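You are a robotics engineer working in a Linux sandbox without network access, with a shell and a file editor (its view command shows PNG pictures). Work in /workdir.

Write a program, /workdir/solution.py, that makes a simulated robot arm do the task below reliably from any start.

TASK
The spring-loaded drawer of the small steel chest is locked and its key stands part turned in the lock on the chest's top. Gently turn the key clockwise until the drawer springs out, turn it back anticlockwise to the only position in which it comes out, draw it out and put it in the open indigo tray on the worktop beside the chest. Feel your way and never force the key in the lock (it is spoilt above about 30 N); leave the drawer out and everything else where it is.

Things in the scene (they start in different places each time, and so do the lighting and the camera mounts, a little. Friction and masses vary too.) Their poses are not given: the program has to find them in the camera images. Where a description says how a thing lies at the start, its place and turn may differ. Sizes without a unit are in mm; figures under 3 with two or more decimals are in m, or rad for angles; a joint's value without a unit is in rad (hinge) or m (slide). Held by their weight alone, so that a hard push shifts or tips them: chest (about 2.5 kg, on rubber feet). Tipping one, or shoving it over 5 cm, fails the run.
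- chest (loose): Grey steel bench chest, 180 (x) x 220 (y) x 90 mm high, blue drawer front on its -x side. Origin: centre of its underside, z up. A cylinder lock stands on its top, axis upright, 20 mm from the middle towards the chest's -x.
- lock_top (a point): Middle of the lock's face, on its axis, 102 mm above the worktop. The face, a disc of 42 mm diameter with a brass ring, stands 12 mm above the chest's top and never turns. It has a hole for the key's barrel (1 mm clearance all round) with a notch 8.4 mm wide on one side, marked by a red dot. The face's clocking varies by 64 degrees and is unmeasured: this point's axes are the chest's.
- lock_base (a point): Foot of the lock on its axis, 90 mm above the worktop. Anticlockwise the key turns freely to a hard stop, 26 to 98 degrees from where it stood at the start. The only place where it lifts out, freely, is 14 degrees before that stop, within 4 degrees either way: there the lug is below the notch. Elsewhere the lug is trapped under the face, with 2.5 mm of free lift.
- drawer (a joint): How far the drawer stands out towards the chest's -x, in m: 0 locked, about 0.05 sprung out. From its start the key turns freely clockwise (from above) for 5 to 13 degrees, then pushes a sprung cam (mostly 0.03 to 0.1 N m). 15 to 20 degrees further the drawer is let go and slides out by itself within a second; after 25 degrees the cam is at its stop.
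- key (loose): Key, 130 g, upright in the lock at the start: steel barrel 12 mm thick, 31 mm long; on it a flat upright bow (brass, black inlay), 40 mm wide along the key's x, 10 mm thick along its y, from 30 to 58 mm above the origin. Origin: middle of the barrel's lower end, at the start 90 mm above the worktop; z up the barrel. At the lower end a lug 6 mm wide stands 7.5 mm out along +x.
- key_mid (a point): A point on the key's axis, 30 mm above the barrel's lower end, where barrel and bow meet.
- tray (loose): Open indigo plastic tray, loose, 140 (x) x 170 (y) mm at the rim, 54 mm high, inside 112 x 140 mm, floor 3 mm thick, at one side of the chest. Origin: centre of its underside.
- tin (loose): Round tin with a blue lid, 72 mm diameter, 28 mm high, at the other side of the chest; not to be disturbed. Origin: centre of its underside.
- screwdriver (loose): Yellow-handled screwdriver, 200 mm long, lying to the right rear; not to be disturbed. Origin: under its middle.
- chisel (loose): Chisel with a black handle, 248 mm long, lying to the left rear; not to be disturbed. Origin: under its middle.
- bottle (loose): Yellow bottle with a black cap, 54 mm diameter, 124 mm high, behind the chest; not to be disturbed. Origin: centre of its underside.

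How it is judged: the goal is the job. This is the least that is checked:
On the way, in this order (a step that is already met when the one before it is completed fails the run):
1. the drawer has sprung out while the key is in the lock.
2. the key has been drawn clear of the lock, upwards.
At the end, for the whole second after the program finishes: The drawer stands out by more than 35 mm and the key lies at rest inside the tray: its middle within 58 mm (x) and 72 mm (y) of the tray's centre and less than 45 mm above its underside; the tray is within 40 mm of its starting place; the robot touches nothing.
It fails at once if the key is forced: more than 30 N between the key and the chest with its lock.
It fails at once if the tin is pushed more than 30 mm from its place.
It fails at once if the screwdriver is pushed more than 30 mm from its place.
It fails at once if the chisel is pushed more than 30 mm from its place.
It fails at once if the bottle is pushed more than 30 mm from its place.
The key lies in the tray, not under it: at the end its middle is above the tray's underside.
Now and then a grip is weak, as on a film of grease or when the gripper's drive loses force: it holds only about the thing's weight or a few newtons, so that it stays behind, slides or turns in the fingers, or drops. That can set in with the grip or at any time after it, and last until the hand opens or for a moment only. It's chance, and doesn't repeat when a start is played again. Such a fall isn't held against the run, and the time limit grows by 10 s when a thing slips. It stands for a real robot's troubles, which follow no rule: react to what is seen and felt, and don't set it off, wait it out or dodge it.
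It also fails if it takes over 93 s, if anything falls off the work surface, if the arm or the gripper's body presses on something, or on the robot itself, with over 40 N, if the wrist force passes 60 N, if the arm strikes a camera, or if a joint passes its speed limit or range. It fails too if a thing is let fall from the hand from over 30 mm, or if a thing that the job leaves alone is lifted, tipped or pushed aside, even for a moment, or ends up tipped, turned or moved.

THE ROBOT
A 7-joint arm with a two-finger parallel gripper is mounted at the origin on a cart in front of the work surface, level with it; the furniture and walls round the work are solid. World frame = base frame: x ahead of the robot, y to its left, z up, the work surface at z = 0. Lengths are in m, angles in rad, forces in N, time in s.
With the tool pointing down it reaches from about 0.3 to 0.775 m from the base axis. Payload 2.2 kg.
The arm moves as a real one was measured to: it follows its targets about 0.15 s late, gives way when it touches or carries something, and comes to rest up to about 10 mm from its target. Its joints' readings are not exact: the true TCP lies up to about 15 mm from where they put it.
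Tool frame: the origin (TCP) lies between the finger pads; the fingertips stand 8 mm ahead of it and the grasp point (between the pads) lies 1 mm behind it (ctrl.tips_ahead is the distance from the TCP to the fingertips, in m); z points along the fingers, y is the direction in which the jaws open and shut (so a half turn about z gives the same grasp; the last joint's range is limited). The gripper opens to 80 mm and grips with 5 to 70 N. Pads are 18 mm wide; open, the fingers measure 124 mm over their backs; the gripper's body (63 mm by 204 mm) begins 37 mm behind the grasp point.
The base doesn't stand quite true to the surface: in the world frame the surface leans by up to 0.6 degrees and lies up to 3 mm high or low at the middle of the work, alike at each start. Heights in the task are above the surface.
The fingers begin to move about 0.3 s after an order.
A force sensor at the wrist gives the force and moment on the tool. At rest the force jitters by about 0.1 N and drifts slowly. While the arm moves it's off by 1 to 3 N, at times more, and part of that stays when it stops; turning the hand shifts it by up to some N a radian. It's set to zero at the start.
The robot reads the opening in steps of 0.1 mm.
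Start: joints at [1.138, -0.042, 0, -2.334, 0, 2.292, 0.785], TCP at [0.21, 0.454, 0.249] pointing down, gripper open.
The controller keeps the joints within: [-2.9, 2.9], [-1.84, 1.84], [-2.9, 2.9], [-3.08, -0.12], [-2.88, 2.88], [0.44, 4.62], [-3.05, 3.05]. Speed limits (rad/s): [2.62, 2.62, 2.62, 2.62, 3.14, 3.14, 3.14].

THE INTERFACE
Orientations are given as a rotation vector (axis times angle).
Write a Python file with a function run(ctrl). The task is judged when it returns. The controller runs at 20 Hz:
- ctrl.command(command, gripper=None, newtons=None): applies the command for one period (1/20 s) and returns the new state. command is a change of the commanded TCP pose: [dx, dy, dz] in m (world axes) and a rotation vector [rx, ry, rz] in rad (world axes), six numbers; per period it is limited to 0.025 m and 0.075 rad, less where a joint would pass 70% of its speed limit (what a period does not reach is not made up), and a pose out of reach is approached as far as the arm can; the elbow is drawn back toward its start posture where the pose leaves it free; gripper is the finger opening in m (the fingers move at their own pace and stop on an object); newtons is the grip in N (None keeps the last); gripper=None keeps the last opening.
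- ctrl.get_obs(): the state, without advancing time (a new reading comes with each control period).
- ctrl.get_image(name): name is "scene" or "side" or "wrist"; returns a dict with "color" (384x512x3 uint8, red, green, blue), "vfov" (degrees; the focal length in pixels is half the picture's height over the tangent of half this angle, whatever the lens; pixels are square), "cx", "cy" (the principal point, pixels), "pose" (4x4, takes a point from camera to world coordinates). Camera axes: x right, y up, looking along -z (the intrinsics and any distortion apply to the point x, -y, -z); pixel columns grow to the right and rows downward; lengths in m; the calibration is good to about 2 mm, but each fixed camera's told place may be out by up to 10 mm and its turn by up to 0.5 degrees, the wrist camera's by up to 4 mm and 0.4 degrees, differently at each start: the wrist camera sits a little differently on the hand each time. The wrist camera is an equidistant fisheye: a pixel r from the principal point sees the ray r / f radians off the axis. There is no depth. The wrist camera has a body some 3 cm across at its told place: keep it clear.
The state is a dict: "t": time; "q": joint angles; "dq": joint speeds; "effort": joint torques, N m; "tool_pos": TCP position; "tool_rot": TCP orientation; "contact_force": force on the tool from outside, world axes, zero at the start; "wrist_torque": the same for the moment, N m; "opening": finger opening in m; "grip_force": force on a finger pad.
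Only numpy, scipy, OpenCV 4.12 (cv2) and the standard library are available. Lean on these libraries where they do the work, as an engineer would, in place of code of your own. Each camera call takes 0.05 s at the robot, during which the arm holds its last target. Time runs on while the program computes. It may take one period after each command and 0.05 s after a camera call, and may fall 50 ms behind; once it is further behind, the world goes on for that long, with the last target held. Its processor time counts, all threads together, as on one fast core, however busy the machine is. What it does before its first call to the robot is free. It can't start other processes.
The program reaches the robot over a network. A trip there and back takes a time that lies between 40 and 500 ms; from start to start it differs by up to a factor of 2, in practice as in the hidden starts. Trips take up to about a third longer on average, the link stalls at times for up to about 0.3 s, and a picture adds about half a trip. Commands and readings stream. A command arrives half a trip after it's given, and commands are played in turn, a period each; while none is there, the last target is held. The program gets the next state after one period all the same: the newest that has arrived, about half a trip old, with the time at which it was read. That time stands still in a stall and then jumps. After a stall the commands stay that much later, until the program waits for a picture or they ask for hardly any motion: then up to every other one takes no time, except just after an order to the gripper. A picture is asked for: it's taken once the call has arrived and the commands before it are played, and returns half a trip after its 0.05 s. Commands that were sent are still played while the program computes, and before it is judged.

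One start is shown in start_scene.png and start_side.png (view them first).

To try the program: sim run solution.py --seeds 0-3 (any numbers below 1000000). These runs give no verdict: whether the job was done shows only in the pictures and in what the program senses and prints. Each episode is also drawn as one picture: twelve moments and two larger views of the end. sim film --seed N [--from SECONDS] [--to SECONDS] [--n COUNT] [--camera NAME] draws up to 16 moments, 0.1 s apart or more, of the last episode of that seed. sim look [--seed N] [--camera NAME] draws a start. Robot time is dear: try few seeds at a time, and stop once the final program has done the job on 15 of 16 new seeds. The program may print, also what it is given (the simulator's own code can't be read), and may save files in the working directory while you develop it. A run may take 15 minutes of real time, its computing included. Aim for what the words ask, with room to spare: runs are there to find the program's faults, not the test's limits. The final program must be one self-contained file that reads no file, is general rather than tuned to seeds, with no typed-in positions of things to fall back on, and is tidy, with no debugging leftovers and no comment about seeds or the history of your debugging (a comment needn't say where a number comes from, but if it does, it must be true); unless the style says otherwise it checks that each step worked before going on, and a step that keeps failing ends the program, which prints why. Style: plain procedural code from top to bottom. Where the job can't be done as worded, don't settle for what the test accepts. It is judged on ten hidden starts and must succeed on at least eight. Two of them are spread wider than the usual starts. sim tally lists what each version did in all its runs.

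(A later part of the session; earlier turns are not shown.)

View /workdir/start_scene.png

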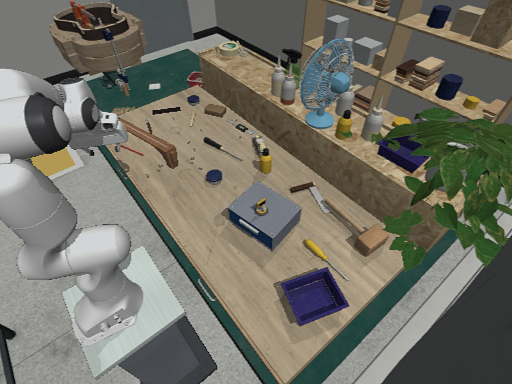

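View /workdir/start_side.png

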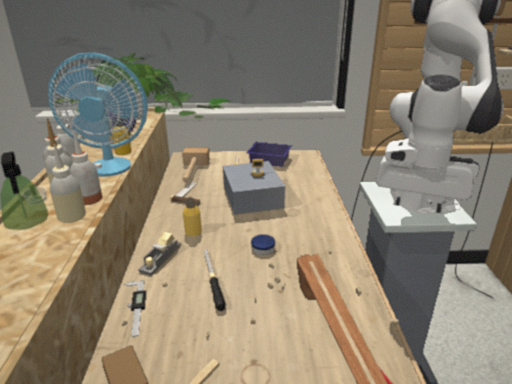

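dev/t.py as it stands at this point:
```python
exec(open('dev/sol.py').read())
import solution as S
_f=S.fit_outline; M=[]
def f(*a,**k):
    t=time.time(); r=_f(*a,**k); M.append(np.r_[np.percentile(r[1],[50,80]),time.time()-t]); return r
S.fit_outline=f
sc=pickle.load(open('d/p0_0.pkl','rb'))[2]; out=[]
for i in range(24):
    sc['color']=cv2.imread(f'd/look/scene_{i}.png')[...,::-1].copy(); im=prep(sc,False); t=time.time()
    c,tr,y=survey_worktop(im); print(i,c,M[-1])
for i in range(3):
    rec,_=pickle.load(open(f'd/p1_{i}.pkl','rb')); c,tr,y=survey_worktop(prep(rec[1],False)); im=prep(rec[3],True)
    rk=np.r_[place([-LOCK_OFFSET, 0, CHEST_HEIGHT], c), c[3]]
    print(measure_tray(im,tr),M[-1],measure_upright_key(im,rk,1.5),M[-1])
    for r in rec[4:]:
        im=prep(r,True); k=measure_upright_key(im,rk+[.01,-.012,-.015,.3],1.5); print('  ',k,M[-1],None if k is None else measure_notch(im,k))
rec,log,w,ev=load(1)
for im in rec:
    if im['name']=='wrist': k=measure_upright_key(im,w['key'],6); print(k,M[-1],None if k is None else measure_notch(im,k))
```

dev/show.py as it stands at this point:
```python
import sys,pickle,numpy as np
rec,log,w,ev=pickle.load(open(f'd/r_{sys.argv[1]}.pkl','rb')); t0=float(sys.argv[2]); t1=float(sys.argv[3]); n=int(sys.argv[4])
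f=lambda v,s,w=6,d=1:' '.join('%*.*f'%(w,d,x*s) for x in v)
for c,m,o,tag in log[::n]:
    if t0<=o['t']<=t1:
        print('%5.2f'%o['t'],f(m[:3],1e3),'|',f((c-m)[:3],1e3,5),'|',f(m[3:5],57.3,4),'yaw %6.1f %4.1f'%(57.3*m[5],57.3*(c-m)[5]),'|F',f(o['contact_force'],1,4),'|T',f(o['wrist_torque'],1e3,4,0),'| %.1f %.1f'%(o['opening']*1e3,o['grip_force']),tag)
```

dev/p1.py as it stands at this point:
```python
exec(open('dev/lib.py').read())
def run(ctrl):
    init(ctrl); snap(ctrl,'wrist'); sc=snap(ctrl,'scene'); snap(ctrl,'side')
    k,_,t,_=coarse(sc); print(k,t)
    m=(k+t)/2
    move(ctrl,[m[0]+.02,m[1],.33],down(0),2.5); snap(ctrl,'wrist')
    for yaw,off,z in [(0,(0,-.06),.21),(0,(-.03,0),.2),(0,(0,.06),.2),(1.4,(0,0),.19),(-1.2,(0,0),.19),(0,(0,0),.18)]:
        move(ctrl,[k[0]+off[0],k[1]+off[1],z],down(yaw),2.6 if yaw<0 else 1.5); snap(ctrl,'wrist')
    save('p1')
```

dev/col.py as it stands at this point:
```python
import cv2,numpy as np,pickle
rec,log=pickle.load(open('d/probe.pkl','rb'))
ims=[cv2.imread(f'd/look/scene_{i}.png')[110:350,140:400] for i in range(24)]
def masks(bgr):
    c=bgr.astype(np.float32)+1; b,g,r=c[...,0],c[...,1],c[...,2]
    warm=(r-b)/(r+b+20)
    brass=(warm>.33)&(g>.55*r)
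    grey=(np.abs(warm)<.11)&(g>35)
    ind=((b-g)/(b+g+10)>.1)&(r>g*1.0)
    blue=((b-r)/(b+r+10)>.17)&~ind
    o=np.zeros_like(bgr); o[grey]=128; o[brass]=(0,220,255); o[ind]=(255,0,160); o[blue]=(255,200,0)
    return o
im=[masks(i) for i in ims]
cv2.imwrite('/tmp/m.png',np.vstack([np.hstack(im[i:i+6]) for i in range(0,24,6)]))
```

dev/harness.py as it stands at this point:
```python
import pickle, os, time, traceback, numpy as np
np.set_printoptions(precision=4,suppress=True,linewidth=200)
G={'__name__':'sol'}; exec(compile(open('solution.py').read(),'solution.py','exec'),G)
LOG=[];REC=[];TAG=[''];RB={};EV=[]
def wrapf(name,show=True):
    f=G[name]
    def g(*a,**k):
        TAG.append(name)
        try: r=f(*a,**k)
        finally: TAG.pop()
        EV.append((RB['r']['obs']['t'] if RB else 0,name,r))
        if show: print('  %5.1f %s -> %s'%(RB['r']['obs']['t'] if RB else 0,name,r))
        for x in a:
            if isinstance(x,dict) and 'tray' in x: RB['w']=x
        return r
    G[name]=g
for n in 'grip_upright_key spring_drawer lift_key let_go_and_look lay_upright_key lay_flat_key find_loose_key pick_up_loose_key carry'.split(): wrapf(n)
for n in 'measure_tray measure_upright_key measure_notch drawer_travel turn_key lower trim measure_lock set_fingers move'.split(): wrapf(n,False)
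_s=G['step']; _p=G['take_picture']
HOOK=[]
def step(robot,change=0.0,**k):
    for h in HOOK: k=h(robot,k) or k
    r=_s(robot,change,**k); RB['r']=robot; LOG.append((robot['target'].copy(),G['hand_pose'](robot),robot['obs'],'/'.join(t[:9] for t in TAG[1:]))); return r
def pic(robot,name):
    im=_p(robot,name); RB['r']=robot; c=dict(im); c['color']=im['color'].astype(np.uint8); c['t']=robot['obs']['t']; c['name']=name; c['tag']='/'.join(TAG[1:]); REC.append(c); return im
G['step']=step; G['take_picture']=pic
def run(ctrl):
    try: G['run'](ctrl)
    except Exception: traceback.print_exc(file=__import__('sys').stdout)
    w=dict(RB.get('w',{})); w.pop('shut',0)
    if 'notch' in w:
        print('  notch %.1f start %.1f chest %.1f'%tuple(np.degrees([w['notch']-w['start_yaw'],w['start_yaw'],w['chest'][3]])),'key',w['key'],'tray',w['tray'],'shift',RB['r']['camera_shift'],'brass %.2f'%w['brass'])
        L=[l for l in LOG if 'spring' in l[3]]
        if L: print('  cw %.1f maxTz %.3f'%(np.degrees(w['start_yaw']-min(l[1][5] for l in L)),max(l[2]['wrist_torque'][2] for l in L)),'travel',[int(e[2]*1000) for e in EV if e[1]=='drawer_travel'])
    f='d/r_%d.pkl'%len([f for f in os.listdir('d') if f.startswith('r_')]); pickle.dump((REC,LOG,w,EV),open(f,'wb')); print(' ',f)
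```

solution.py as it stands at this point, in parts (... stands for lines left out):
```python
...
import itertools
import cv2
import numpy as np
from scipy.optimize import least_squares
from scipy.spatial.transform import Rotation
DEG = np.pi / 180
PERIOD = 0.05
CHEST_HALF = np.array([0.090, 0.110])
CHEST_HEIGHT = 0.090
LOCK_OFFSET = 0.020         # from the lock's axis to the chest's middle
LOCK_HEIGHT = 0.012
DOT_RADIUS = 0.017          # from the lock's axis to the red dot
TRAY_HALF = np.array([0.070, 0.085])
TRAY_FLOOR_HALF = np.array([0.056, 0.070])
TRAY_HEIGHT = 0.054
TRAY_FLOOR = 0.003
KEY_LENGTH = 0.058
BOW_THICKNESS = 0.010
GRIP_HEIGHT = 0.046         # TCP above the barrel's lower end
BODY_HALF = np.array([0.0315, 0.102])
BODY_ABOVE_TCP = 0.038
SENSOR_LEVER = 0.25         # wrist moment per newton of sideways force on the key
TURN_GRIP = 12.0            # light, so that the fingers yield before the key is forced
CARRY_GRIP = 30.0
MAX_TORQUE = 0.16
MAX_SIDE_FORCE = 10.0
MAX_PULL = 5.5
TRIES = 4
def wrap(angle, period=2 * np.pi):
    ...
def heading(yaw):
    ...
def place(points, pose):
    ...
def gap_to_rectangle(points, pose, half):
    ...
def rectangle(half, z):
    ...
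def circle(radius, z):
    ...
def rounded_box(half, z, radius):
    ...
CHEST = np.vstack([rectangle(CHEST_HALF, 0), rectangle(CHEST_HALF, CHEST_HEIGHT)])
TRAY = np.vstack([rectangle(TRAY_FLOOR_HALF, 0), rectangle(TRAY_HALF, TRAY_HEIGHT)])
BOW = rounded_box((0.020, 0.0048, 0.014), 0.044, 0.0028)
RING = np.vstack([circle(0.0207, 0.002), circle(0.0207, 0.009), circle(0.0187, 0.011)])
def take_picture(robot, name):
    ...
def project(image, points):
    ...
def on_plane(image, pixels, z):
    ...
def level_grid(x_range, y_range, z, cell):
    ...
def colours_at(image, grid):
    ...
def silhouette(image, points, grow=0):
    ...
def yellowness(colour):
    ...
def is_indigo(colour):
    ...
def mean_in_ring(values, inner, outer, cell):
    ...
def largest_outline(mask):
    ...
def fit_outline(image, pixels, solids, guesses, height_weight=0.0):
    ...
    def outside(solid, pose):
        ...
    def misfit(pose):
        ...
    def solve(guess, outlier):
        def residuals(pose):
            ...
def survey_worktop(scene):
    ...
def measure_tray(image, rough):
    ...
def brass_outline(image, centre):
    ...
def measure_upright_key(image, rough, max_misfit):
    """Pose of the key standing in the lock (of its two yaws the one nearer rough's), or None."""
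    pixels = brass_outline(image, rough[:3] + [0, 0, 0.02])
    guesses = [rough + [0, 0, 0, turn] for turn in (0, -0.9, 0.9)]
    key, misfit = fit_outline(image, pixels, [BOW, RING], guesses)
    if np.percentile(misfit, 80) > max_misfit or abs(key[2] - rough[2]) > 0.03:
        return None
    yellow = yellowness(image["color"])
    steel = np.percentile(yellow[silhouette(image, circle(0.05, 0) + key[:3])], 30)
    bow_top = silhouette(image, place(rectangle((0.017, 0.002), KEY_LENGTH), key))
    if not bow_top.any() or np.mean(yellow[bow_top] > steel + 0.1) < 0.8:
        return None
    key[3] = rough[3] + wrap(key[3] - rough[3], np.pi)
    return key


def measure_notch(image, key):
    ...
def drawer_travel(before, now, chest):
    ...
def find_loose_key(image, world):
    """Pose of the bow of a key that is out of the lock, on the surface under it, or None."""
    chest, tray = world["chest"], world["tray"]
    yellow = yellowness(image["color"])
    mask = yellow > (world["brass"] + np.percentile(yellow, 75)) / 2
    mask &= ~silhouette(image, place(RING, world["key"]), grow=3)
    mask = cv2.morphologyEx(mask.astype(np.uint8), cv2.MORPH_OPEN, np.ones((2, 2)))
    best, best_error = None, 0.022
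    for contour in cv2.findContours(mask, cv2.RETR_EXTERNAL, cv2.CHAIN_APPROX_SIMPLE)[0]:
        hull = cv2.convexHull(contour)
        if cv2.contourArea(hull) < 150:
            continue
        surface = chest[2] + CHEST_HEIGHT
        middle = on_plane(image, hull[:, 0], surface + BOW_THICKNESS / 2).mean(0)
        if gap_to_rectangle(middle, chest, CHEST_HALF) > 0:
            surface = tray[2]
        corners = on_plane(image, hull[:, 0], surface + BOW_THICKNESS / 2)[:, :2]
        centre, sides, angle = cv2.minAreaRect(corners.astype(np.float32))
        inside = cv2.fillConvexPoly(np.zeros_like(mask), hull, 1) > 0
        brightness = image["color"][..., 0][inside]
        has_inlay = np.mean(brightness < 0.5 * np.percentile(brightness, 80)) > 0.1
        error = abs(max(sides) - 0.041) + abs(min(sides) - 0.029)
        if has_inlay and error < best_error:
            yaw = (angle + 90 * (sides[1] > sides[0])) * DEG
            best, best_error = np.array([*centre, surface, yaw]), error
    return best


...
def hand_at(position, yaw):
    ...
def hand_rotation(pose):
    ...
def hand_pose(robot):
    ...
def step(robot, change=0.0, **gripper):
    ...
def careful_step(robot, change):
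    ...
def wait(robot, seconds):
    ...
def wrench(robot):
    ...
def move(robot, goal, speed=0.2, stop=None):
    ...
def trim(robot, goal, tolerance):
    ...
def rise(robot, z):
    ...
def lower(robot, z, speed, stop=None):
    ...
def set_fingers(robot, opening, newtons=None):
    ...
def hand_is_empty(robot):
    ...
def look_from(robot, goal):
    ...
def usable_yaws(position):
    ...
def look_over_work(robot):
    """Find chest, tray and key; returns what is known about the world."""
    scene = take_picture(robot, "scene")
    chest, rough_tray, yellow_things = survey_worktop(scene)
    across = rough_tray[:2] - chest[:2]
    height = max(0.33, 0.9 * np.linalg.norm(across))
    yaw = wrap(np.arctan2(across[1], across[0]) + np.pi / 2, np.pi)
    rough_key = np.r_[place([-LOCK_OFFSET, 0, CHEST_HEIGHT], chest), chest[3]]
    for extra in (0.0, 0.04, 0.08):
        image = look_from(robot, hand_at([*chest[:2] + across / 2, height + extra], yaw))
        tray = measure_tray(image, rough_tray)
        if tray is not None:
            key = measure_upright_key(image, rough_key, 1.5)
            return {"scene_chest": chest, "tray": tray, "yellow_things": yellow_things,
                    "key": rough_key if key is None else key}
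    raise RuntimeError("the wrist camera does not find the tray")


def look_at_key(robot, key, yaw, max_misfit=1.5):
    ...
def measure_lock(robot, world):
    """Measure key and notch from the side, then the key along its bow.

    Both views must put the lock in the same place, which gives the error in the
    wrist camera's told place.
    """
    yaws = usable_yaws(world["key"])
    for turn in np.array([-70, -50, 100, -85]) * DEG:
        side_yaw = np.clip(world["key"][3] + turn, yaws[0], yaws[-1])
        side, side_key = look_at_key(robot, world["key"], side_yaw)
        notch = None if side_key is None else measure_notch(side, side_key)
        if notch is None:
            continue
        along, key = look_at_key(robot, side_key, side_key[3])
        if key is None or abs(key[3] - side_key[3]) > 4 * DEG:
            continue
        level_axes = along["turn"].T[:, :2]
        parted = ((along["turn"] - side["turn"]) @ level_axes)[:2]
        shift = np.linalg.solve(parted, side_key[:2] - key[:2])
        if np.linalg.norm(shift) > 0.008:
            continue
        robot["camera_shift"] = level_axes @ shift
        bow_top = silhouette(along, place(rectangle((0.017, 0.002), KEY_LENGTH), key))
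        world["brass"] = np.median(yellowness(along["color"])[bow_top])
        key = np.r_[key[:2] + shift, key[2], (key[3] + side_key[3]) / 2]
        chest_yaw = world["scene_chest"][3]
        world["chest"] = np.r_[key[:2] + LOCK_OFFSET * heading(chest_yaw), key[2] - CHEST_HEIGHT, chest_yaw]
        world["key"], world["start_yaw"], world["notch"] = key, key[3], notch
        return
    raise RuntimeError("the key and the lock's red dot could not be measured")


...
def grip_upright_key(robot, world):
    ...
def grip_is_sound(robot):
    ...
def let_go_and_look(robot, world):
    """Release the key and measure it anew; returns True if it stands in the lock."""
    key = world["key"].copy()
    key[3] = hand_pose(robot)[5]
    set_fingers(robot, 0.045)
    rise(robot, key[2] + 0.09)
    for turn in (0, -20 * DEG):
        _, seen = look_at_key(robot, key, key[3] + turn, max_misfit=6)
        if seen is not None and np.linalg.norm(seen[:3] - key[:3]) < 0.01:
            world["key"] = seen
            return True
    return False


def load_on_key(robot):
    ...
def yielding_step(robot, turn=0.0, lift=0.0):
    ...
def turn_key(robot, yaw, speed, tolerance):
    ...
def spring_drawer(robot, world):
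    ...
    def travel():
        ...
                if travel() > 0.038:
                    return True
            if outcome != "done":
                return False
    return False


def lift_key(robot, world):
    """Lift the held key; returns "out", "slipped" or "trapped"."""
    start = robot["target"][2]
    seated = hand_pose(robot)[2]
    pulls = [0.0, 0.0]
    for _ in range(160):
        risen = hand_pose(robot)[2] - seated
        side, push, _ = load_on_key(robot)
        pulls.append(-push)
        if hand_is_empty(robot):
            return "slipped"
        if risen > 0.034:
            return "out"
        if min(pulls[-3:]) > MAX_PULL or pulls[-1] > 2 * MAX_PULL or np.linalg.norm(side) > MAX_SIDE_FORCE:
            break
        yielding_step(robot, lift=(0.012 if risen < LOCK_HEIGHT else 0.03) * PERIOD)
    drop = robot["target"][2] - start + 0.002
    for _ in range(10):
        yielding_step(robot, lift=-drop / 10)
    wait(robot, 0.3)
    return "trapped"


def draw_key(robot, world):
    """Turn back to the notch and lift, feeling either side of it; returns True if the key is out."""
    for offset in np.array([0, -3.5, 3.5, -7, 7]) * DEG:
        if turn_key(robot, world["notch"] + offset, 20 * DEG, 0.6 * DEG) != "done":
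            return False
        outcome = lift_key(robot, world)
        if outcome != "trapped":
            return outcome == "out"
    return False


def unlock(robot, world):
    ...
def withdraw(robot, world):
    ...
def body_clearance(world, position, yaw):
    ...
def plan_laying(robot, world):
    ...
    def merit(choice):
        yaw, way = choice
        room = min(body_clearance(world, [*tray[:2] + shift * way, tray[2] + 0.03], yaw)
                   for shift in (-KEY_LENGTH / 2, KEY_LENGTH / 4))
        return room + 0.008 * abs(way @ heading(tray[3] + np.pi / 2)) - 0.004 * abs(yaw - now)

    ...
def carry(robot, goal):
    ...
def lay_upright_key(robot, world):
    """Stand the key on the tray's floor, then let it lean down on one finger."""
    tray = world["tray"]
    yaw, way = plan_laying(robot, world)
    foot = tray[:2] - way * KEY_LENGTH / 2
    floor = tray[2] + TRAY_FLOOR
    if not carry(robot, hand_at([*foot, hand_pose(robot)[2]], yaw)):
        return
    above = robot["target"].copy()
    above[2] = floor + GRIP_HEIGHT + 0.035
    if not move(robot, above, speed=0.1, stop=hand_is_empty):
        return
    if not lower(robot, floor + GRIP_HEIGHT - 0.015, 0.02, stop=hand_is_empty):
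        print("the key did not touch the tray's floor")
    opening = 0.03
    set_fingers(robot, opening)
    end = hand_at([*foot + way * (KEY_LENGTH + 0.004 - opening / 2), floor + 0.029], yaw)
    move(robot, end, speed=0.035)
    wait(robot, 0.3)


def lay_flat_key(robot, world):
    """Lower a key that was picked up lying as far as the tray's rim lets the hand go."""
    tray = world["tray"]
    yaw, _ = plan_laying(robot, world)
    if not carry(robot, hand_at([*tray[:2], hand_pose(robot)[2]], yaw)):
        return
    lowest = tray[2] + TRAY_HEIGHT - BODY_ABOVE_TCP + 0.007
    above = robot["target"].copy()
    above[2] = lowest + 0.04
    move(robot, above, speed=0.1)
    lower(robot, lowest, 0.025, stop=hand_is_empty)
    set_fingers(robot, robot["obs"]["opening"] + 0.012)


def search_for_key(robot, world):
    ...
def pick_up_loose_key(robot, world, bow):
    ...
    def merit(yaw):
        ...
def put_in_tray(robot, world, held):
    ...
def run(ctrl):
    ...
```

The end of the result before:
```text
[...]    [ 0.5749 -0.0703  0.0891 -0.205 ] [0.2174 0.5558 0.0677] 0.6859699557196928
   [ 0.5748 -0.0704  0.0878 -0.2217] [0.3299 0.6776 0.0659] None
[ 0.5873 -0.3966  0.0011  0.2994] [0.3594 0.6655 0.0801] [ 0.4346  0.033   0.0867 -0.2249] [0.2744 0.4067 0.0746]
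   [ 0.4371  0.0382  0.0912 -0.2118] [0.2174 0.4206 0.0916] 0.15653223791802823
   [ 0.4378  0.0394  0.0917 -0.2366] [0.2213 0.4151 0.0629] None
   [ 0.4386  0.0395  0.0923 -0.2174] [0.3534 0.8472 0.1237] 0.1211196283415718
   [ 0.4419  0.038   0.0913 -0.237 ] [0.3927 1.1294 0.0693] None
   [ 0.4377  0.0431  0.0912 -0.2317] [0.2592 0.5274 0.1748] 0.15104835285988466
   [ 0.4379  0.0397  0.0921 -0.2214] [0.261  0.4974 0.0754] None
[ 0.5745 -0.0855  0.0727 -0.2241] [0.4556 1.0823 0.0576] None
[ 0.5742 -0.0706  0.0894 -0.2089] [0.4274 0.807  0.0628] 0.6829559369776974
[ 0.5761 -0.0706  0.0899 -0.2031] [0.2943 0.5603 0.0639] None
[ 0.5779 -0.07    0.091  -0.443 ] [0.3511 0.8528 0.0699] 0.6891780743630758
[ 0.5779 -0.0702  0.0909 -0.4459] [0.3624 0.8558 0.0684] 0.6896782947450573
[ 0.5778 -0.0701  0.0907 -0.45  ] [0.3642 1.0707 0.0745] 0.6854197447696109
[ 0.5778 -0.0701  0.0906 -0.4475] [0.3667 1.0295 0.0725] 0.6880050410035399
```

```bash
cd /workdir; python3 - <<'E'
s=open('solution.py').read()
s=s.replace("for turn in (0, -20 * DEG):","for turn in (35 * DEG, -35 * DEG):")
s=s.replace('''    opening = 0.03
    set_fingers(robot, opening)
    end = hand_at([*foot + way * (KEY_LENGTH + 0.004 - opening / 2), floor + 0.029], yaw)
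    move(robot, end, speed=0.035)
''','''    set_fingers(robot, 0.036)
    sink = np.clip(hand_pose(robot)[2] - floor - 0.029, 0, 0.018)
    for along, down in ((0.019, 0), (0.030, sink)):
        move(robot, robot["target"] + [*along * way, -down, 0, 0, 0], speed=0.04)
''')
open('solution.py','w').write(s)
E
sim run dev/harness.py --seeds 4,8,10,11,22,19
```

```text
seed 4: ran (45.94 s, 0.38 s of it while the program computed)
  peaks (forces smoothed over 0.04 s; joint_speed as a share of its limit): {'wrist_N': 5.5, 'joint_speed': 0.32}
  printed:
       12.5 grip_upright_key -> True
       23.5 spring_drawer -> True
    the drawer is out
       31.6 lift_key -> out
    the key is out of the lock
       35.0 carry -> True
       41.9 lay_upright_key -> None
       44.5 find_loose_key -> [ 0.5789  0.2184 -0.0037  0.0573]
    done: the key lies in the tray
      notch 50.4 start -11.5 chest -11.2 key [ 0.5754 -0.0696  0.0898 -0.2007] tray [ 0.5814  0.2332 -0.0037  2.6986] shift [-0.0012 -0.0007 -0.0003] brass 0.43
      cw 50.2 maxTz 0.054 travel [0, 0, 0, 0, 0, 0, 0, 0, 0, 0, 46, 46]
      d/r_3.pkl
seed 8: ran (44.21 s, 0.26 s of it while the program computed)
  peaks (forces smoothed over 0.04 s; joint_speed as a share of its limit): {'wrist_N': 6.22, 'joint_speed': 0.33}
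  printed:
       11.8 grip_upright_key -> True
       21.7 spring_drawer -> True
    the drawer is out
       30.7 lift_key -> out
    the key is out of the lock
       33.7 carry -> True
       40.2 lay_upright_key -> None
       42.9 find_loose_key -> [ 0.5084  0.3186 -0.0009  1.2275]
    done: the key lies in the tray
      notch 74.5 start -2.1 chest 4.0 key [ 0.5301  0.1046  0.0959 -0.0359] tray [ 0.5131  0.3362 -0.0009  1.8515] shift [-0.0001  0.0003  0.0001] brass 0.48
      cw 45.2 maxTz 0.058 travel [0, 0, 0, 0, 0, 0, 0, 0, 44, 44]
      d/r_5.pkl
seed 10: ran (43.5 s, 0.3 s of it while the program computed)
  peaks (forces smoothed over 0.04 s; joint_speed as a share of its limit): {'wrist_N': 6.97, 'joint_speed': 0.4}
  printed:
       13.1 grip_upright_key -> True
       21.6 spring_drawer -> True
    the drawer is out
       29.1 lift_key -> out
    the key is out of the lock
       32.5 carry -> True
       39.5 lay_upright_key -> None
       42.2 find_loose_key -> [ 0.397  -0.4128 -0.0037  1.6207]
    done: the key lies in the tray
      notch 48.8 start -13.0 chest -8.9 key [ 0.4975 -0.1256  0.0915 -0.227 ] tray [ 0.408  -0.4029 -0.0037  2.2205] shift [0.0014 0.0015 0.0006] brass 0.48
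      cw 42.5 maxTz 0.071 travel [0, 0, 0, 0, 0, 0, 0, 12, 48]
      d/r_2.pkl
seed 11: ran (43.38 s, 0.43 s of it while the program computed)
  peaks (forces smoothed over 0.04 s; joint_speed as a share of its limit): {'wrist_N': 6.25, 'joint_speed': 0.44}
  printed:
       13.6 grip_upright_key -> True
       22.2 spring_drawer -> True
    the drawer is out
       28.3 lift_key -> out
    the key is out of the lock
       32.4 carry -> True
       39.3 lay_upright_key -> None
       42.0 find_loose_key -> [ 0.5761 -0.3993  0.0001  0.1935]
    done: the key lies in the tray
      notch 21.3 start -12.4 chest -11.8 key [ 0.4405  0.0411  0.0918 -0.2163] tray [ 0.5876 -0.4006  0.0001  0.2971] shift [-0.0021  0.0025  0.001 ] brass 0.48
      cw 42.6 maxTz 0.054 travel [0, 0, 0, 0, 0, 0, 0, 50, 52]
      d/r_4.pkl
seed 22: ran (42.9 s, 0.24 s of it while the program computed)
  peaks (forces smoothed over 0.04 s; joint_speed as a share of its limit): {'wrist_N': 6.15, 'joint_speed': 0.39}
  printed:
       13.6 grip_upright_key -> True
       21.5 spring_drawer -> True
    the drawer is out
       29.1 lift_key -> out
    the key is out of the lock
       32.2 carry -> True
       38.9 lay_upright_key -> None
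       41.6 find_loose_key -> [ 0.5605 -0.379  -0.0015  1.1946]
    done: the key lies in the tray
      notch 48.2 start -5.0 chest 1.8 key [ 0.5205 -0.1432  0.0918 -0.0868] tray [ 0.5727 -0.374  -0.0015  3.2257] shift [-0.0015  0.0007  0.0003] brass 0.48
      cw 40.0 maxTz 0.067 travel [0, 0, 0, 0, 0, 0, 46, 46]
      d/r_6.pkl
seed 19: ran (41.7 s, 0.25 s of it while the program computed)
  peaks (forces smoothed over 0.04 s; joint_speed as a share of its limit): {'wrist_N': 6.98, 'joint_speed': 0.33}
  printed:
       12.1 grip_upright_key -> True
       20.4 spring_drawer -> True
    the drawer is out
       27.2 lift_key -> out
    the key is out of the lock
       30.9 carry -> True
       37.7 lay_upright_key -> None
       40.4 find_loose_key -> [0.6345 0.2894 0.0012 1.9194]
    done: the key lies in the tray
      notch 36.0 start -17.0 chest -12.1 key [ 0.5889  0.0379  0.0957 -0.2963] tray [0.6293 0.294  0.0012 0.6696] shift [ 0.0008 -0.0003 -0.0001] brass 0.44
      cw 40.1 maxTz 0.068 travel [0, 0, 0, 0, 0, 0, 32, 48]
      d/r_7.pkl
seed 4 drawn, picture: /workdir/pics/film_21_4.png
seed 8 drawn, picture: /workdir/pics/film_21_8.png
seed 10 drawn, picture: /workdir/pics/film_21_10.png
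seed 11 drawn, picture: /workdir/pics/film_21_11.png
seed 19 drawn, picture: /workdir/pics/film_21_19.png
seed 22 drawn, picture: /workdir/pics/film_21_22.png
6 run
```

```bash
cd /workdir; cat > dev/t.py <<'E'
exec(open('dev/lib.py').read())
rec,log=pickle.load(open('d/p2_0.pkl','rb'))
ims=[i for i in rec if i['name']=='wrist'][3:]
ims=[ims[2],ims[5],ims[8],ims[9]]
o=[]
for i in ims:
    v=cv2.resize(np.clip(i['color'][185:375,240:350,::-1]*1.7,0,255).astype(np.uint8),None,fx=4,fy=4,interpolation=cv2.INTER_CUBIC)
    for x in (160,280): cv2.line(v,(x,0),(x,800),(0,255,0))
    o.append(v)
cv2.imwrite('/tmp/m.png',np.hstack(o))
E
python3 dev/t.py; sim film --seed 22 --from 35.5 --to 39.5 --n 12 --camera wrist; python3 dev/show.py 6 35 39.5 3
```

View /tmp/m.png

```text
picture: /workdir/pics/part_0_22.png
35.03  595.4 -382.6   60.9 |   7.0  -4.5  -5.4 |  1.1  1.7 yaw   67.0  0.5 |F  0.3  0.6 -1.2 |T  -83  -27   -1 | 9.8 30.0 lay_uprig/lower
35.18  595.4 -382.7   57.9 |   6.9  -4.5  -5.4 |  1.1  1.7 yaw   67.0  0.5 |F -0.2 -0.5 -1.2 |T  -80  -20    8 | 9.8 30.0 lay_uprig/lower
35.33  595.5 -382.7   55.0 |   6.9  -4.5  -5.4 |  1.1  1.7 yaw   67.0  0.5 |F  0.2 -0.3 -1.6 |T  -86  -30   11 | 9.8 30.0 lay_uprig/lower
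35.48  595.5 -382.7   52.0 |   6.9  -4.5  -5.5 |  1.1  1.7 yaw   67.0  0.5 |F -0.4 -0.2 -1.1 |T  -88  -29   21 | 9.8 30.0 lay_uprig/lower
35.63  596.0 -383.0   51.6 |   6.4  -4.2  -8.1 |  1.1  1.7 yaw   67.0  0.5 |F -0.7  0.0  2.5 |T   19  136   29 | 9.8 30.0 lay_uprig/lower
35.78  596.0 -383.0   51.5 |   6.3  -4.2  -3.9 |  1.1  1.7 yaw   67.0  0.5 |F -1.1  0.4  5.2 |T  144  317   14 | 9.8 30.0 lay_uprig/lower
35.93  596.3 -383.2   51.7 |   6.1  -4.0  -4.2 |  1.1  1.7 yaw   67.0  0.5 |F -0.5 -0.1  0.9 |T  -22   64   11 | 9.8 30.0 lay_uprig/set_finge
36.08  596.3 -383.2   51.7 |   6.1  -4.0  -4.1 |  1.1  1.6 yaw   67.0  0.5 |F -0.5  0.0  1.3 |T   -6   66   14 | 9.8 30.0 lay_uprig/set_finge
36.23  596.2 -383.1   51.3 |   6.2  -4.0  -3.8 |  1.1  1.7 yaw   67.0  0.5 |F  0.0  0.1  0.1 |T  -79   -7    6 | 15.2 0.0 lay_uprig/set_finge
36.38  596.1 -383.1   50.4 |   6.2  -4.0  -2.9 |  1.1  1.7 yaw   67.0  0.5 |F -0.2 -0.3  0.1 |T  -88  -21   15 | 29.7 0.0 lay_uprig/set_finge
36.53  596.3 -383.2   50.4 |   6.1  -3.9  -2.9 |  1.1  1.6 yaw   67.0  0.5 |F -0.4 -0.1  0.2 |T  -79  -17   11 | 35.7 0.0 lay_uprig/set_finge
36.68  596.4 -383.3   50.5 |   5.8  -3.8  -3.0 |  1.1  1.6 yaw   67.0  0.5 |F -0.2 -0.3  0.2 |T  -83   -2    5 | 35.9 0.0 lay_uprig/move
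36.83  596.4 -383.3   50.5 |   3.3  -2.7  -3.0 |  1.1  1.6 yaw   67.0  0.5 |F -0.3 -0.2  0.1 |T  -85   -9   15 | 36.0 0.0 lay_uprig/move
36.98  596.2 -383.5   50.5 |  -0.9  -0.6  -3.0 |  1.1  1.6 yaw   67.0  0.5 |F -0.2 -0.2  0.4 |T  -78   -8   12 | 36.0 0.0 lay_uprig/move
37.13  594.9 -383.7   49.2 |  -4.5   1.6  -1.7 |  1.1  1.7 yaw   67.0  0.5 |F  0.0  0.1  0.5 |T  -79  -21   10 | 36.0 0.0 lay_uprig/move
37.28  592.3 -383.3   45.4 |  -5.7   2.9   2.1 |  1.1  1.7 yaw   67.0  0.5 |F -1.0 -0.5 -0.4 |T  -77  -20   16 | 36.0 0.0 lay_uprig/move
37.43  589.7 -382.6   42.2 |  -4.8   2.9   5.3 |  1.1  1.7 yaw   67.0  0.5 |F  0.0 -0.1 -0.1 |T  -87  -17   11 | 36.0 0.0 lay_uprig/move
37.58  587.5 -381.7   42.3 |  -3.8   2.5   4.4 |  1.1  1.6 yaw   67.0  0.5 |F -0.6 -0.3  0.2 |T  -83    5   10 | 36.0 0.0 lay_uprig/move
37.73  586.2 -380.9   43.4 |  -5.6   3.1   1.3 |  1.1  1.6 yaw   67.0  0.5 |F -0.2  0.1  0.7 |T  -77  -13    9 | 36.0 0.0 lay_uprig/move
37.88  584.1 -379.9   41.8 |  -7.9   3.9   0.0 |  1.1  1.6 yaw   67.0  0.5 |F  0.2 -0.3  0.1 |T  -78  -28    5 | 36.0 0.0 lay_uprig/move
38.03  580.4 -378.6   38.3 |  -9.3   4.8   0.2 |  1.1  1.6 yaw   67.0  0.5 |F  0.5 -0.6  0.9 |T  -99  -66    4 | 36.0 0.1 lay_uprig/move
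38.18  575.5 -376.6   34.6 |  -9.5   5.0   0.6 |  1.2  1.7 yaw   67.0  0.5 |F -0.3 -0.8  1.3 |T  -67  -11    6 | 36.0 0.0 lay_uprig/move
38.33  570.5 -374.6   30.7 |  -8.9   4.8   1.6 |  1.1  1.7 yaw   67.1  0.4 |F  0.6 -0.4  2.3 |T -139 -270    4 | 36.0 2.4 lay_uprig/move
38.48  567.3 -373.2   30.5 |  -8.8   4.8  -0.2 |  1.0  1.4 yaw   67.1  0.4 |F  1.1 -0.5  2.6 |T -158 -256   -1 | 36.0 2.2 lay_uprig/move
38.63  564.1 -371.8   30.1 |  -6.8   3.9  -0.6 |  0.9  1.3 yaw   67.1  0.4 |F  0.5 -0.9  4.0 |T -192 -334    4 | 36.0 2.9 lay_uprig/move
38.78  562.1 -370.9   30.0 |  -4.7   3.0  -0.5 |  0.9  1.2 yaw   67.1  0.4 |F  0.5 -0.9  3.6 |T -199 -322   10 | 36.0 3.0 lay_uprig
38.93  561.3 -370.5   30.0 |  -4.0   2.6  -0.5 |  0.9  1.1 yaw   67.1  0.4 |F  0.9 -0.9  3.8 |T -213 -335   -3 | 36.0 2.9 lay_uprig
39.08  561.3 -370.4   30.0 |  -4.0   2.5   3.2 |  0.9  1.1 yaw   67.1  0.4 |F  0.9 -0.7  4.0 |T -204 -305    3 | 36.0 2.9 move
39.23  561.4 -370.4   30.6 |  -4.0   2.5  12.9 |  0.8  1.1 yaw   67.1  0.4 |F  0.5 -0.6  1.2 |T -157 -185   -6 | 36.0 1.6 move
39.38  561.2 -370.4   33.5 |  -3.9   2.5  25.4 |  0.8  1.0 yaw   67.1  0.4 |F -0.5  0.4 -1.5 |T  -69   10    8 | 36.0 0.3 move
```

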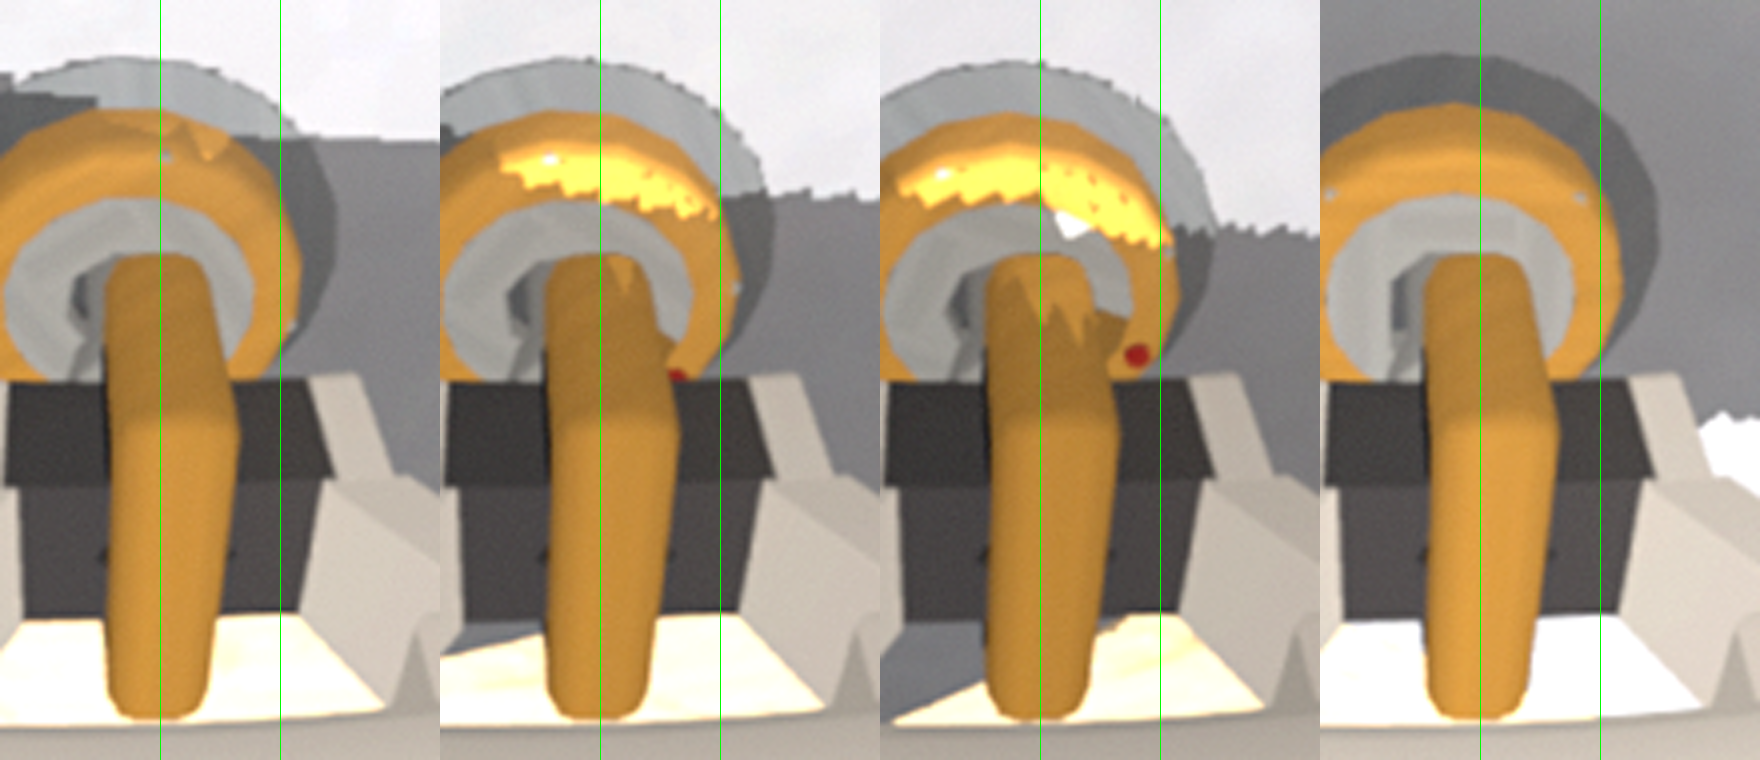

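View /workdir/pics/part_0_22.png

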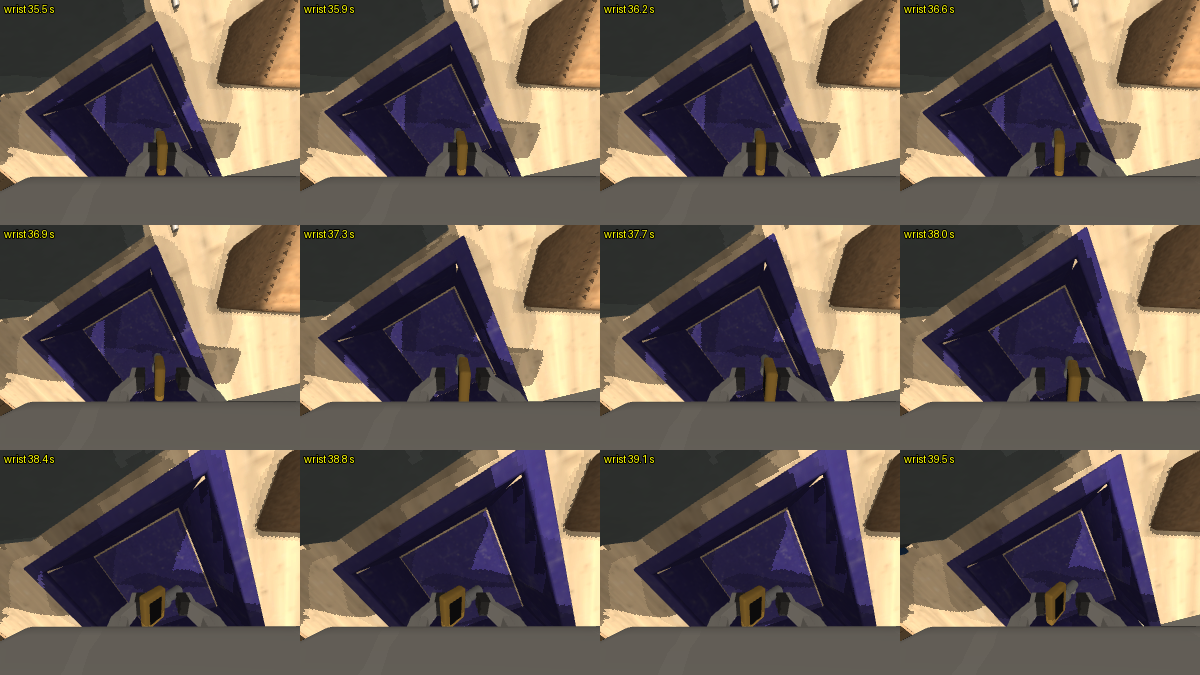

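```bash
cd /workdir; python3 - <<'E'
s=open('solution.py').read()
a=s.index('    set_fingers(robot, 0.036)'); b=s.index('def lay_flat_key')
s=s[:a]+'''    set_fingers(robot, 0.036)

    unloaded = wait(robot, 0.1)
    start = hand_pose(robot)
    sink = np.clip(start[2] - floor - 0.029, 0, 0.018)
    speed = 0.02

    def path(along):
        return start + [*along * way, -np.interp(along, (0.018, 0.044), (0, sink)), 0, 0, 0]

    for _ in range(120):
        pose = hand_pose(robot)
        along = (pose - start)[:2] @ way
        if along > 0.042:
            break
        ahead = along + 0.25 * speed
        change = path(ahead + speed * PERIOD) - path(ahead) + 0.1 * (path(along) - pose)
        if wrench(robot)[2] - unloaded[2] > 1.5:
            change[2] = max(change[2], 0.0002)
        careful_step(robot, change)
    wait(robot, 0.4)


'''+s[b:]
s=s.replace("room + 0.008 * abs(way","room + 0.02 * abs(way")
a=s.index('def lift_key'); b=s.index('def draw_key')
s=s[:a]+'''def bow_reach(robot, world):
    """Lowest row of the wrist picture that the held bow reaches: it rises as the key slides down."""
    image = take_picture(robot, "wrist")
    hand = hand_pose(robot)
    held = np.r_[hand[:3] - [0, 0, GRIP_HEIGHT], hand[5]]
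    brass = (yellowness(image["color"]) > world["brass_limit"]) & silhouette(image, place(BOW, held), grow=8)
    return np.flatnonzero(brass.sum(1) > 8).max(initial=0)


def lift_key(robot, world):
    """Lift the held key; returns "out", or puts it back and returns "slipped" or "trapped"."""
    reach = bow_reach(robot, world)
    seated = hand_pose(robot)[2]
    pulls = [0.0, 0.0]
    outcome, seen_to_follow = "trapped", False
    for _ in range(160):
        risen = hand_pose(robot)[2] - seated
        side, push, _ = load_on_key(robot)
        pulls.append(-push)
        if hand_is_empty(robot):
            return "slipped"
        if risen > 0.034:
            return "out"
        if min(pulls[-3:]) > MAX_PULL or pulls[-1] > 2 * MAX_PULL or np.linalg.norm(side) > MAX_SIDE_FORCE:
            break
        if risen > 0.005 and not seen_to_follow:
            seen_to_follow = grip_is_sound(robot) and bow_reach(robot, world) > reach - 6
            if not seen_to_follow:
                outcome = "slipped"
                break
        yielding_step(robot, lift=(0.012 if risen < LOCK_HEIGHT else 0.03) * PERIOD)
    for _ in range(60):
        if hand_pose(robot)[2] < seated + 0.0015 or load_on_key(robot)[1] > 2.5:
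            break
        yielding_step(robot, lift=-0.01 * PERIOD)
    wait(robot, 0.3)
    return outcome


'''+s[b:]
s=s.replace('''world["brass"] = np.median(yellowness(along["color"])[bow_top])''','''world["brass_limit"] = (np.median(yellowness(along["color"])[bow_top]) + world["wood"]) / 2''')
s=s.replace('''"key": rough_key if key is None else key}''','''"key": rough_key if key is None else key,
                    "wood": np.percentile(yellowness(image["color"]), 75)}''')
s=s.replace('''    yellow = yellowness(image["color"])
    mask = yellow > (world["brass"] + np.percentile(yellow, 75)) / 2
''','''    mask = yellowness(image["color"]) > world["brass_limit"]
''')
open('solution.py','w').write(s)
s=open('dev/harness.py').read()
s=s.replace("'brass %.2f'%w['brass']","'brass_limit %.2f wood %.2f'%(w['brass_limit'],w['wood']),'reach',[int(e[2]) for e in EV if e[1]=='bow_reach']").replace("'measure_tray ","'bow_reach measure_tray ")
s=s.replace("            if isinstance(x,dict) and 'tray' in x: RB['w']=x\n        return r","            if isinstance(x,dict) and 'tray' in x: RB['w']=x\n        return r")
s=s.replace("f='d/r_%d.pkl'%len([f for f in os.listdir('d') if f.startswith('r_')])","f='d/r_%d.pkl'%(100+int(abs(w.get('tray',[0,0])[1]*1e7)+len(LOG))%9900)")
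open('dev/harness.py','w').write(s)
E
cat > dev/drop.py <<'E'
exec(open('dev/harness.py').read())
ST={'n':0}
def hook(robot,k):
    if 'carry' not in TAG and not ST['n']: return
    w=RB['w']; ST.setdefault('f',(w['key'][0]*1e5)%1*.75+.05)
    d=w['tray'][:2]-w['key'][:2]; f=(robot['target'][:2]-w['key'][:2])@d/(d@d)
    if ST['n'] or f>ST['f']-.3:
        ST['n']+=1
        if ST['n']==1: print('  DROP at %.2f t=%.1f'%(ST['f'],robot['obs']['t'])); return {'gripper':.014}
        if ST['n']==6: return {'gripper':0.}
HOOK.append(hook)
E
sim run dev/drop.py --seeds 0,2,3,5 | cut -c1-250
```

```text
seed 0: ran (53.43 s, 0.37 s of it while the program computed)
  peaks (forces smoothed over 0.04 s; joint_speed as a share of its limit): {'wrist_N': 11.91, 'joint_speed': 0.41}
  printed:
       12.5 grip_upright_key -> True
       23.0 spring_drawer -> True
    the drawer is out
       32.6 lift_key -> out
    the key is out of the lock
      DROP at 0.49 t=33.5
       34.3 carry -> False
       34.3 lay_upright_key -> None
       35.7 find_loose_key -> [ 0.4808 -0.1301  0.      2.7685]
    the key lies outside the tray
       43.2 pick_up_loose_key -> True
       45.5 carry -> True
       49.3 lay_flat_key -> None
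       52.1 find_loose_key -> [ 0.4361 -0.2761  0.      0.6917]
    done: the key lies in the tray
      notch 65.5 start -15.2 chest -12.7 key [ 0.558   0.0646  0.0973 -0.2649] tray [ 0.443  -0.2766  0.      2.2333] shift [-0.0021  0.0007  0.0003] brass_limit 0.27 wood 0.13 reach [360, 360]
      cw 47.5 maxTz 0.061 travel [0, 0, 0, 0, 0, 0, 0, 0, 0, 34, 48]
      d/r_4528.pkl
seed 2: ran (51.68 s, 0.42 s of it while the program computed)
  peaks (forces smoothed over 0.04 s; joint_speed as a share of its limit): {'wrist_N': 10.65, 'joint_speed': 0.41}
  printed:
       13.5 grip_upright_key -> True
       22.4 spring_drawer -> True
    the drawer is out
       30.7 lift_key -> out
    the key is out of the lock
      DROP at 0.18 t=30.7
       31.5 carry -> False
       31.5 lay_upright_key -> None
       32.9 find_loose_key -> [0.464  0.0386 0.0938 0.7876]
    the key lies outside the tray
       40.0 pick_up_loose_key -> True
       43.9 carry -> True
       47.5 lay_flat_key -> None
       50.3 find_loose_key -> [ 0.5959 -0.3275  0.0007  0.9109]
    done: the key lies in the tray
      notch 55.7 start -17.0 chest -11.3 key [ 0.5116 -0.0224  0.0938 -0.296 ] tray [ 0.6057 -0.3284  0.0007  2.4646] shift [-0.0017  0.0019  0.0007] brass_limit 0.31 wood 0.15 reach [362, 362]
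      cw 42.5 maxTz 0.053 travel [0, 0, 0, 0, 0, 0, 0, 42, 48]
      d/r_8272.pkl
seed 3: ran (31.9 s, 0.25 s of it while the program computed)
  peaks (forces smoothed over 0.04 s; joint_speed as a share of its limit): {'wrist_N': 3.91, 'joint_speed': 0.4}
  printed:
       13.2 grip_upright_key -> True
       21.1 spring_drawer -> True
    the drawer is out
       27.4 lift_key -> out
    the key is out of the lock
      DROP at 0.76 t=28.4
       29.2 carry -> False
       29.2 lay_upright_key -> None
       30.6 find_loose_key -> [ 0.5305 -0.288   0.0014  0.3091]
    the key lies outside the tray
    stopped: the key has fallen where the hand has no room to take it
      notch 19.2 start -2.0 chest -0.8 key [ 0.5518 -0.0876  0.0962 -0.0341] tray [ 0.568  -0.3629  0.0014  1.9799] shift [-0.0006 -0.0014 -0.0006] brass_limit 0.28 wood 0.14 reach [356, 356]
      cw 40.1 maxTz 0.052 travel [0, 0, 0, 0, 0, 0, 48, 48]
      d/r_6508.pkl
seed 5: ran (32.52 s, 0.29 s of it while the program computed)
  peaks (forces smoothed over 0.04 s; joint_speed as a share of its limit): {'wrist_N': 4.2, 'joint_speed': 0.37}
  printed:
       11.8 grip_upright_key -> True
       17.1 spring_drawer -> True
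    the drawer is out
       23.1 lift_key -> out
    the key is out of the lock
      DROP at 0.58 t=23.9
       24.7 carry -> False
       24.7 lay_upright_key -> None
       26.3 find_loose_key -> None
       27.7 find_loose_key -> None
       29.2 find_loose_key -> None
       31.2 find_loose_key -> [ 0.5751  0.2379 -0.0008  2.8207]
    the key lies outside the tray
    stopped: the key has fallen where the hand has no room to take it
      notch 21.7 start -13.5 chest -6.7 key [ 0.5309  0.1081  0.0926 -0.2352] tray [ 0.5955  0.3388 -0.0008 -0.2406] shift [-0.0024 -0.003  -0.0012] brass_limit 0.32 wood 0.15 reach [347, 347]
      cw 30.2 maxTz 0.040 travel [0, 0, 46, 46]
      d/r_3187.pkl
seed 0 drawn, picture: /workdir/pics/film_25_0.png
seed 2 drawn, picture: /workdir/pics/film_25_2.png
seed 3 drawn, picture: /workdir/pics/film_25_3.png
seed 5 drawn, picture: /workdir/pics/film_25_5.png
4 run
```

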